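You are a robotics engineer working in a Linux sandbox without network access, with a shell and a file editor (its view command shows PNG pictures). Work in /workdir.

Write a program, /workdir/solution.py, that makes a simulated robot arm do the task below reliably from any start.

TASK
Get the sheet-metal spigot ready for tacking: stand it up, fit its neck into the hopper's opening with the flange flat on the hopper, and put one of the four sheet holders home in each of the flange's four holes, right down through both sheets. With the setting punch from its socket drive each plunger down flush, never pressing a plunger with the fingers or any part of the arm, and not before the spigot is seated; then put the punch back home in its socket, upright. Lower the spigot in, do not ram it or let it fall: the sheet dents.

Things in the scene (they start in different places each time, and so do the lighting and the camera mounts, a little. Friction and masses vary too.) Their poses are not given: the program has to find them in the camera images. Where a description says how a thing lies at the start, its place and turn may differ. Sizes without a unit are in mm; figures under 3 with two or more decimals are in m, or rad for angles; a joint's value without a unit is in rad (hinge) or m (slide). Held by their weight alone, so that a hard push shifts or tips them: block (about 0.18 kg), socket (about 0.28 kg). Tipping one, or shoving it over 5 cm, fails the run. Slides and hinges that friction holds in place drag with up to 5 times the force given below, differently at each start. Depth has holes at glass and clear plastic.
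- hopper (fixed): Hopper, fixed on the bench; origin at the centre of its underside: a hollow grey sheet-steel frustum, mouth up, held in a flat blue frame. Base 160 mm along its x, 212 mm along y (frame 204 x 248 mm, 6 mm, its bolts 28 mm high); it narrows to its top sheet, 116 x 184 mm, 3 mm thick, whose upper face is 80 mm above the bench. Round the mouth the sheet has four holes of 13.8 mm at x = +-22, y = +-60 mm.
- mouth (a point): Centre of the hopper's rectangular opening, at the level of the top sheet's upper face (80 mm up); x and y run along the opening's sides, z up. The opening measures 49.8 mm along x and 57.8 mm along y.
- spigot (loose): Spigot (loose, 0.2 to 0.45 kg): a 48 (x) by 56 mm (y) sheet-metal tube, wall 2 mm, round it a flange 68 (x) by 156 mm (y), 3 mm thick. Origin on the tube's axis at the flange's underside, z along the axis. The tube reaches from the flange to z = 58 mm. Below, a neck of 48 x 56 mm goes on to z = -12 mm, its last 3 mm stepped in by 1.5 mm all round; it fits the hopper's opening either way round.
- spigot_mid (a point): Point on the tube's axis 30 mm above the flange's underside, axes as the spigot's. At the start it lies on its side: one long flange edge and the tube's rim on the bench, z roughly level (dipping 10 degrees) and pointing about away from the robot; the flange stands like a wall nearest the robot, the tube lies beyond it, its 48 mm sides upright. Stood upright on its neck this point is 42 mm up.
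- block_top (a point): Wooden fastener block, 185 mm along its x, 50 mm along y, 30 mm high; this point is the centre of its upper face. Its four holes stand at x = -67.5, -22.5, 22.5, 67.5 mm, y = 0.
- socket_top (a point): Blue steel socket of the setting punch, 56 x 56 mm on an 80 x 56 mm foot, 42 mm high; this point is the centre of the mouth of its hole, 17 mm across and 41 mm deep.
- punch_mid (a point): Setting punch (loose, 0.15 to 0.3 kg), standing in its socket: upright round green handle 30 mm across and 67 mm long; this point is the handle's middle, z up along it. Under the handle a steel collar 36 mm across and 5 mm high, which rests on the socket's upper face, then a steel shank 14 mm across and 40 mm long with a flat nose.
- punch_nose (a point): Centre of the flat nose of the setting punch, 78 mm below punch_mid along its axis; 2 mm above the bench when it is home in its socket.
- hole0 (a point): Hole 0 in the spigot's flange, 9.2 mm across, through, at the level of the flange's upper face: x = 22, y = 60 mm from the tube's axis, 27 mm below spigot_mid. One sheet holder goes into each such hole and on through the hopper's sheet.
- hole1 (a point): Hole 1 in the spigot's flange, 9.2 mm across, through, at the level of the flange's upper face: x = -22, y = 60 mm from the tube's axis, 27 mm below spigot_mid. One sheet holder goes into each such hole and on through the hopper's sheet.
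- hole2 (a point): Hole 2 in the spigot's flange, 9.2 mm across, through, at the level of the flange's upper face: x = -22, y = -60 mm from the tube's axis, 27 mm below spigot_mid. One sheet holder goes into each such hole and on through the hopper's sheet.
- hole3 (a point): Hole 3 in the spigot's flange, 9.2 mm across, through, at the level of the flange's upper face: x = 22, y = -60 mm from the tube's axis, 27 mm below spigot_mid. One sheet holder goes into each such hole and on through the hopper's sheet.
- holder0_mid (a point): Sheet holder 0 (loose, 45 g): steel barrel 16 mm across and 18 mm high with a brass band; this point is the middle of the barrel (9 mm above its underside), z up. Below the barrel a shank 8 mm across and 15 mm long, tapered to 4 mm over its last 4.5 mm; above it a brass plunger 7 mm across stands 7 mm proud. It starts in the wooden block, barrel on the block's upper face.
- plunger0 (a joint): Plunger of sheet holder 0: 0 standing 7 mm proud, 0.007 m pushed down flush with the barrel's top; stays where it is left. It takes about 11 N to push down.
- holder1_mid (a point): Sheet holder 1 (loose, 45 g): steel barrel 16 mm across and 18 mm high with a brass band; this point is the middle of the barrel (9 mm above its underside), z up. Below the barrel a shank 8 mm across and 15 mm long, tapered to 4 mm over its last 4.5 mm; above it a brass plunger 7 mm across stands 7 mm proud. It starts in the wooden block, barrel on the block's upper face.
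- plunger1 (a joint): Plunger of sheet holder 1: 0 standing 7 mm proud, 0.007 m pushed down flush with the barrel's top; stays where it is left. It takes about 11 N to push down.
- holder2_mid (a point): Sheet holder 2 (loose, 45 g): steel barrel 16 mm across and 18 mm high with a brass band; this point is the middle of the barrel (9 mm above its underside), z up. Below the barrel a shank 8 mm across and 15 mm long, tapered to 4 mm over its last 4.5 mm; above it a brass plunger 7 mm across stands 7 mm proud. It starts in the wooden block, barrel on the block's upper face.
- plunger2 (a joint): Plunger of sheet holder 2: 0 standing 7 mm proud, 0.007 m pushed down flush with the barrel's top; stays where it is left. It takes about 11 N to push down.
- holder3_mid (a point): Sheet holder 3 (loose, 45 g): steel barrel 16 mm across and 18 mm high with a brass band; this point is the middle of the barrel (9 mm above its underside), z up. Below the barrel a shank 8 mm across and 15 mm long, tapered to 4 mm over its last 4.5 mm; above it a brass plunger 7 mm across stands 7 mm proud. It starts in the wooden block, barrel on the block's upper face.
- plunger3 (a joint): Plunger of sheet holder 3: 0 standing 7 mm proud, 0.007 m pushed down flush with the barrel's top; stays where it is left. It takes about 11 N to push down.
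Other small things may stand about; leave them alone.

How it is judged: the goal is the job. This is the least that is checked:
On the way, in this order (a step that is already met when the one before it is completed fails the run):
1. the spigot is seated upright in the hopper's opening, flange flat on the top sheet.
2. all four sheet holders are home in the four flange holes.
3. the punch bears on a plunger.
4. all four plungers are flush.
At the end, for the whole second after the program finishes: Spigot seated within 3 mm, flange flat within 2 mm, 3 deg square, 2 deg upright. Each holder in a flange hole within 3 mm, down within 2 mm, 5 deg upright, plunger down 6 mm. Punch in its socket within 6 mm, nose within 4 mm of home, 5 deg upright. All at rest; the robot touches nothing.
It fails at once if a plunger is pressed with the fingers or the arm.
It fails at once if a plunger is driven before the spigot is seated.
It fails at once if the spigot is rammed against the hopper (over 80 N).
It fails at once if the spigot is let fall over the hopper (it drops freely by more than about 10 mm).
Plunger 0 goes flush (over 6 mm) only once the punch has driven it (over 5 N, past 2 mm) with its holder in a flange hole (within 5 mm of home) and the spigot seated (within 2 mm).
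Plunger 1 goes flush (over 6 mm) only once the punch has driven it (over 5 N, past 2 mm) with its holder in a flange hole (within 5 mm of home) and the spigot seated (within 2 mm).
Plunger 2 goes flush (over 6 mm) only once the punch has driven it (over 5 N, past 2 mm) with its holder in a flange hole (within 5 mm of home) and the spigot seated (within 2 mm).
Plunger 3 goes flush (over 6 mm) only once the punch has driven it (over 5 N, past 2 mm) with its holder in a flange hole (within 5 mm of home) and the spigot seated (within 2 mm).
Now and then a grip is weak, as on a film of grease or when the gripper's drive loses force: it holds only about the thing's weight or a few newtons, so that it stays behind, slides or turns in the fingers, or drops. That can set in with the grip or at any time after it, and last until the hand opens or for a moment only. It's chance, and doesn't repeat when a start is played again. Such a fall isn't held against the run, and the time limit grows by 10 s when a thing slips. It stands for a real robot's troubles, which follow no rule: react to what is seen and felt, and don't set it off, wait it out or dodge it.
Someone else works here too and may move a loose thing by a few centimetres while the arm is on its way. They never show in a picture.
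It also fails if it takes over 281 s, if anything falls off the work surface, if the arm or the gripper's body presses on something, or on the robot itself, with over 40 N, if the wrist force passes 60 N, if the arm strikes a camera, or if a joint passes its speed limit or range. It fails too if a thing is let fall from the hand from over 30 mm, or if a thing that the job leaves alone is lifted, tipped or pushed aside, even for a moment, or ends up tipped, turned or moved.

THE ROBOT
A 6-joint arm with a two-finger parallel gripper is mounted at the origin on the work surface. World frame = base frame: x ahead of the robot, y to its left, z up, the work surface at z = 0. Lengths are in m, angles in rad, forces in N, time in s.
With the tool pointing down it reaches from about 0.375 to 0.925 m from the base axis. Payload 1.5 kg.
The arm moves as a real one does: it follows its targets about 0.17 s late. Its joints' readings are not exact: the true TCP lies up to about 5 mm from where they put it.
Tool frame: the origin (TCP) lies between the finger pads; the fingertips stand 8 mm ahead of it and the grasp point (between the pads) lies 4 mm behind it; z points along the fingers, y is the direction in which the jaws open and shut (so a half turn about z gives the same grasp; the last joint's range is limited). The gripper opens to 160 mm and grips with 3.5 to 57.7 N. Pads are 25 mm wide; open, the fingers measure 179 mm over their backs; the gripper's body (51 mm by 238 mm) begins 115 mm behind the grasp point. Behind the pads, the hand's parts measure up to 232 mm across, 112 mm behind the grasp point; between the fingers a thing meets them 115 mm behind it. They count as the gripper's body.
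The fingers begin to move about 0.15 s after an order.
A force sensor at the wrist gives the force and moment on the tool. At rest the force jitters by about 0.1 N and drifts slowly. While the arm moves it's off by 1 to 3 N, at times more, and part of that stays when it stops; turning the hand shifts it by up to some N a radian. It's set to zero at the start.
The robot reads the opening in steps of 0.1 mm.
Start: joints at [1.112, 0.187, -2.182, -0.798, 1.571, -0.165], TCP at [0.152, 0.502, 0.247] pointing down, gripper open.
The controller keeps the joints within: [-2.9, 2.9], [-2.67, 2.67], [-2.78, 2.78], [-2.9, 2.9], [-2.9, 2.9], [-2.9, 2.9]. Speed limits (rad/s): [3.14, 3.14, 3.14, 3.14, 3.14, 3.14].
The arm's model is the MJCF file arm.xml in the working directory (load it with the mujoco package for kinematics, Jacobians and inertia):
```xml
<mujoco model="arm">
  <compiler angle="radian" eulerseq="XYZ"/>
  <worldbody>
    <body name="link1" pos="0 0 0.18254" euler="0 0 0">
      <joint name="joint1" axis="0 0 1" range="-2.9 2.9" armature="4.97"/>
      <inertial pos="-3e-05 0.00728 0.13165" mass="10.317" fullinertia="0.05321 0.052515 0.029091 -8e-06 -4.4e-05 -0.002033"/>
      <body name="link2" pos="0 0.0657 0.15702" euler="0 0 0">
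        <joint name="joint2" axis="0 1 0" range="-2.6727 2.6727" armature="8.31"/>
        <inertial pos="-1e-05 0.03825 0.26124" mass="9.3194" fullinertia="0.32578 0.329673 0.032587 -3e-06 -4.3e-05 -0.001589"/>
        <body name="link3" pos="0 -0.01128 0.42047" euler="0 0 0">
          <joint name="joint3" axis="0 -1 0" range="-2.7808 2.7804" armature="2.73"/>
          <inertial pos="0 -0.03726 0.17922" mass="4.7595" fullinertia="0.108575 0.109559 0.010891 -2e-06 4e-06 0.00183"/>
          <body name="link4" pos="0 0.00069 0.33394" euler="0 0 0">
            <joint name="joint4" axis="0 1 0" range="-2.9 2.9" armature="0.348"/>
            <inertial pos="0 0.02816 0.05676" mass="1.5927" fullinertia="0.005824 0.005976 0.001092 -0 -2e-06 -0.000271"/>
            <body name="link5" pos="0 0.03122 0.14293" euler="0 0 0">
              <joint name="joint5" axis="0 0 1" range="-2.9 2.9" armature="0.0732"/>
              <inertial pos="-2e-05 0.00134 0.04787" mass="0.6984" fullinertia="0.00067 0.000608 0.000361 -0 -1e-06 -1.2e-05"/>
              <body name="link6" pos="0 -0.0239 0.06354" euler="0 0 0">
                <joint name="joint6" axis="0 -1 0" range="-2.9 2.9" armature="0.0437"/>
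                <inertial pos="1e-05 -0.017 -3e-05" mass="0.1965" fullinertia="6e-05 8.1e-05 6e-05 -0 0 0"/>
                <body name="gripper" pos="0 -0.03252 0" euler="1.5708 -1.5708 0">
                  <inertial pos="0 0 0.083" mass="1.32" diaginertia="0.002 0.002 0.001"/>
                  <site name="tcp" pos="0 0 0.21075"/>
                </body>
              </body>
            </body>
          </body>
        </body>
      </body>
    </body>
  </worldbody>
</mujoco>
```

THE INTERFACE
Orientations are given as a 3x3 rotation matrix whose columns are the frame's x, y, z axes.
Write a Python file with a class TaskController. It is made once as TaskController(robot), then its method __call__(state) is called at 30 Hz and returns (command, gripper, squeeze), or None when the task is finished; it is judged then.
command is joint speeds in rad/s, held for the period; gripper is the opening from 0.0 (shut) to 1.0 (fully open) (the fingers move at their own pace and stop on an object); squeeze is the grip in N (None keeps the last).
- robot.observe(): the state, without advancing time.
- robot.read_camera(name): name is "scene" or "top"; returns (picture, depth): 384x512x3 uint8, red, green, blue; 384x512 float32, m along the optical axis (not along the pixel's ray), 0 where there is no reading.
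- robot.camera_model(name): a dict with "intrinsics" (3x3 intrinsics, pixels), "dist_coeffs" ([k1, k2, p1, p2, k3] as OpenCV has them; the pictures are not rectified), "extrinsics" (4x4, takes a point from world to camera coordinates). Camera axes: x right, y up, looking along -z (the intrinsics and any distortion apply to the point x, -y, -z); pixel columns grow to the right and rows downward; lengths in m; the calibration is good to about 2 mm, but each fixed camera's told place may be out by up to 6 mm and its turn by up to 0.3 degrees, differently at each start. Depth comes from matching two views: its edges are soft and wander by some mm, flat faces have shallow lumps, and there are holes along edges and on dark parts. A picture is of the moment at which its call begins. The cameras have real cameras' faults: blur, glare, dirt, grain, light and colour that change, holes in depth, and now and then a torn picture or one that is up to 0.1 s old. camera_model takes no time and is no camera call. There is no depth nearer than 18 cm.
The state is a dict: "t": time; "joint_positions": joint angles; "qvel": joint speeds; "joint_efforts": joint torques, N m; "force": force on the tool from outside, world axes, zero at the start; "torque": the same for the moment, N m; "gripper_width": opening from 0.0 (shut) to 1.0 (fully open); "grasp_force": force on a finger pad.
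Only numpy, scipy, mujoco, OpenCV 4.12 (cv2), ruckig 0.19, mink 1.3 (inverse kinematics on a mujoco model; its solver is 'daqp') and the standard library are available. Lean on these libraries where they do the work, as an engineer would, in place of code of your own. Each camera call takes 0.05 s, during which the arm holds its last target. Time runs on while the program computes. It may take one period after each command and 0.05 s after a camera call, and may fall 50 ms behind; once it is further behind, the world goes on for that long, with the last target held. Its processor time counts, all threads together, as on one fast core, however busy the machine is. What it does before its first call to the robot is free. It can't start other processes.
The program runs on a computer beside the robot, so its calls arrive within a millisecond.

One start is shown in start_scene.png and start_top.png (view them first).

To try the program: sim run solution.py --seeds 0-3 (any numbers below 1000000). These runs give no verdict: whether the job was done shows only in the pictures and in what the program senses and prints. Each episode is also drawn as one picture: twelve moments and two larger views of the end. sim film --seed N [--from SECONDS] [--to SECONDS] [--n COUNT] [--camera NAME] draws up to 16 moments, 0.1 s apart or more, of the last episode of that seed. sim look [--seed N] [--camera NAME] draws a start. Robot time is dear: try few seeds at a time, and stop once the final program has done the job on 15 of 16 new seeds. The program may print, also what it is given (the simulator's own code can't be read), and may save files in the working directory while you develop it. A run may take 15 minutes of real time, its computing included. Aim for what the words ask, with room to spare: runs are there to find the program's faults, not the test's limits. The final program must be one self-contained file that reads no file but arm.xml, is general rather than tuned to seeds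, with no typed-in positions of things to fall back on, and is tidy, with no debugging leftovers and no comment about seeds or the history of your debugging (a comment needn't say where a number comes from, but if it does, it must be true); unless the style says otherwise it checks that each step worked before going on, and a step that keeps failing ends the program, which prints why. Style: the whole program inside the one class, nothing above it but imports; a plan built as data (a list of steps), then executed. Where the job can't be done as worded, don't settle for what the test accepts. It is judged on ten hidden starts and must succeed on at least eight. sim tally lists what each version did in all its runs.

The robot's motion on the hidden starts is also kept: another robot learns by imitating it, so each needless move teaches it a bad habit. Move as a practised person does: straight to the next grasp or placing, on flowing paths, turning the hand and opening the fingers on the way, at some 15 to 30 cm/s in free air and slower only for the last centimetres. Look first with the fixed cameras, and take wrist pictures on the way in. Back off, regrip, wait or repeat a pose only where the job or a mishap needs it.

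```bash
cd /workdir && ls -la && cat arm.xml && sim --help; nproc; python -V
```

View /workdir/start_scene.png

View /workdir/start_top.png

```text
total 764
drwxr-xr-x  3 agent agent   4096 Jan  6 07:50 .
drwxr-xr-x 23 root  root    4096 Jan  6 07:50 ..
-rw-r--r--  1 agent agent   2090 Jan  1  1970 arm.xml
drwxr-xr-x  2 agent agent   4096 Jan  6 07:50 pics
-rw-r--r--  1 agent agent 374995 Jan  1  1970 start_scene.png
-rw-r--r--  1 agent agent 389029 Jan  1  1970 start_top.png
<mujoco model="arm">
  <compiler angle="radian" eulerseq="XYZ"/>
  <worldbody>
    <body name="link1" pos="0 0 0.18254" euler="0 0 0">
      <joint name="joint1" axis="0 0 1" range="-2.9 2.9" armature="4.97"/>
      <inertial pos="-3e-05 0.00728 0.13165" mass="10.317" fullinertia="0.05321 0.052515 0.029091 -8e-06 -4.4e-05 -0.002033"/>
      <body name="link2" pos="0 0.0657 0.15702" euler="0 0 0">
        <joint name="joint2" axis="0 1 0" range="-2.6727 2.6727" armature="8.31"/>
        <inertial pos="-1e-05 0.03825 0.26124" mass="9.3194" fullinertia="0.32578 0.329673 0.032587 -3e-06 -4.3e-05 -0.001589"/>
        <body name="link3" pos="0 -0.01128 0.42047" euler="0 0 0">
          <joint name="joint3" axis="0 -1 0" range="-2.7808 2.7804" armature="2.73"/>
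          <inertial pos="0 -0.03726 0.17922" mass="4.7595" fullinertia="0.108575 0.109559 0.010891 -2e-06 4e-06 0.00183"/>
          <body name="link4" pos="0 0.00069 0.33394" euler="0 0 0">
            <joint name="joint4" axis="0 1 0" range="-2.9 2.9" armature="0.348"/>
            <inertial pos="0 0.02816 0.05676" mass="1.5927" fullinertia="0.005824 0.005976 0.001092 -0 -2e-06 -0.000271"/>
            <body name="link5" pos="0 0.03122 0.14293" euler="0 0 0">
              <joint name="joint5" axis="0 0 1" range="-2.9 2.9" armature="0.0732"/>
              <inertial pos="-2e-05 0.00134 0.04787" mass="0.6984" fullinertia="0.00067 0.000608 0.000361 -0 -1e-06 -1.2e-05"/>
              <body name="link6" pos="0 -0.0239 0.06354" euler="0 0 0">
                <joint name="joint6" axis="0 -1 0" range="-2.9 2.9" armature="0.0437"/>
                <inertial pos="1e-05 -0.017 -3e-05" mass="0.1965" fullinertia="6e-05 8.1e-05 6e-05 -0 0 0"/>
                <body name="gripper" pos="0 -0.03252 0" euler="1.5708 -1.5708 0">
                  <inertial pos="0 0 0.083" mass="1.32" diaginertia="0.002 0.002 0.001"/>
                  <site name="tcp" pos="0 0 0.21075"/>
                </body>
              </body>
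            </body>
          </body>
        </body>
      </body>
    </body>
  </worldbody>
</mujoco>usage: sim [-h] {run,look,film,tally} ...

positional arguments:
  {run,look,film,tally}

options:
  -h, --help            show this help message and exit
4
Python 3.13.15
```

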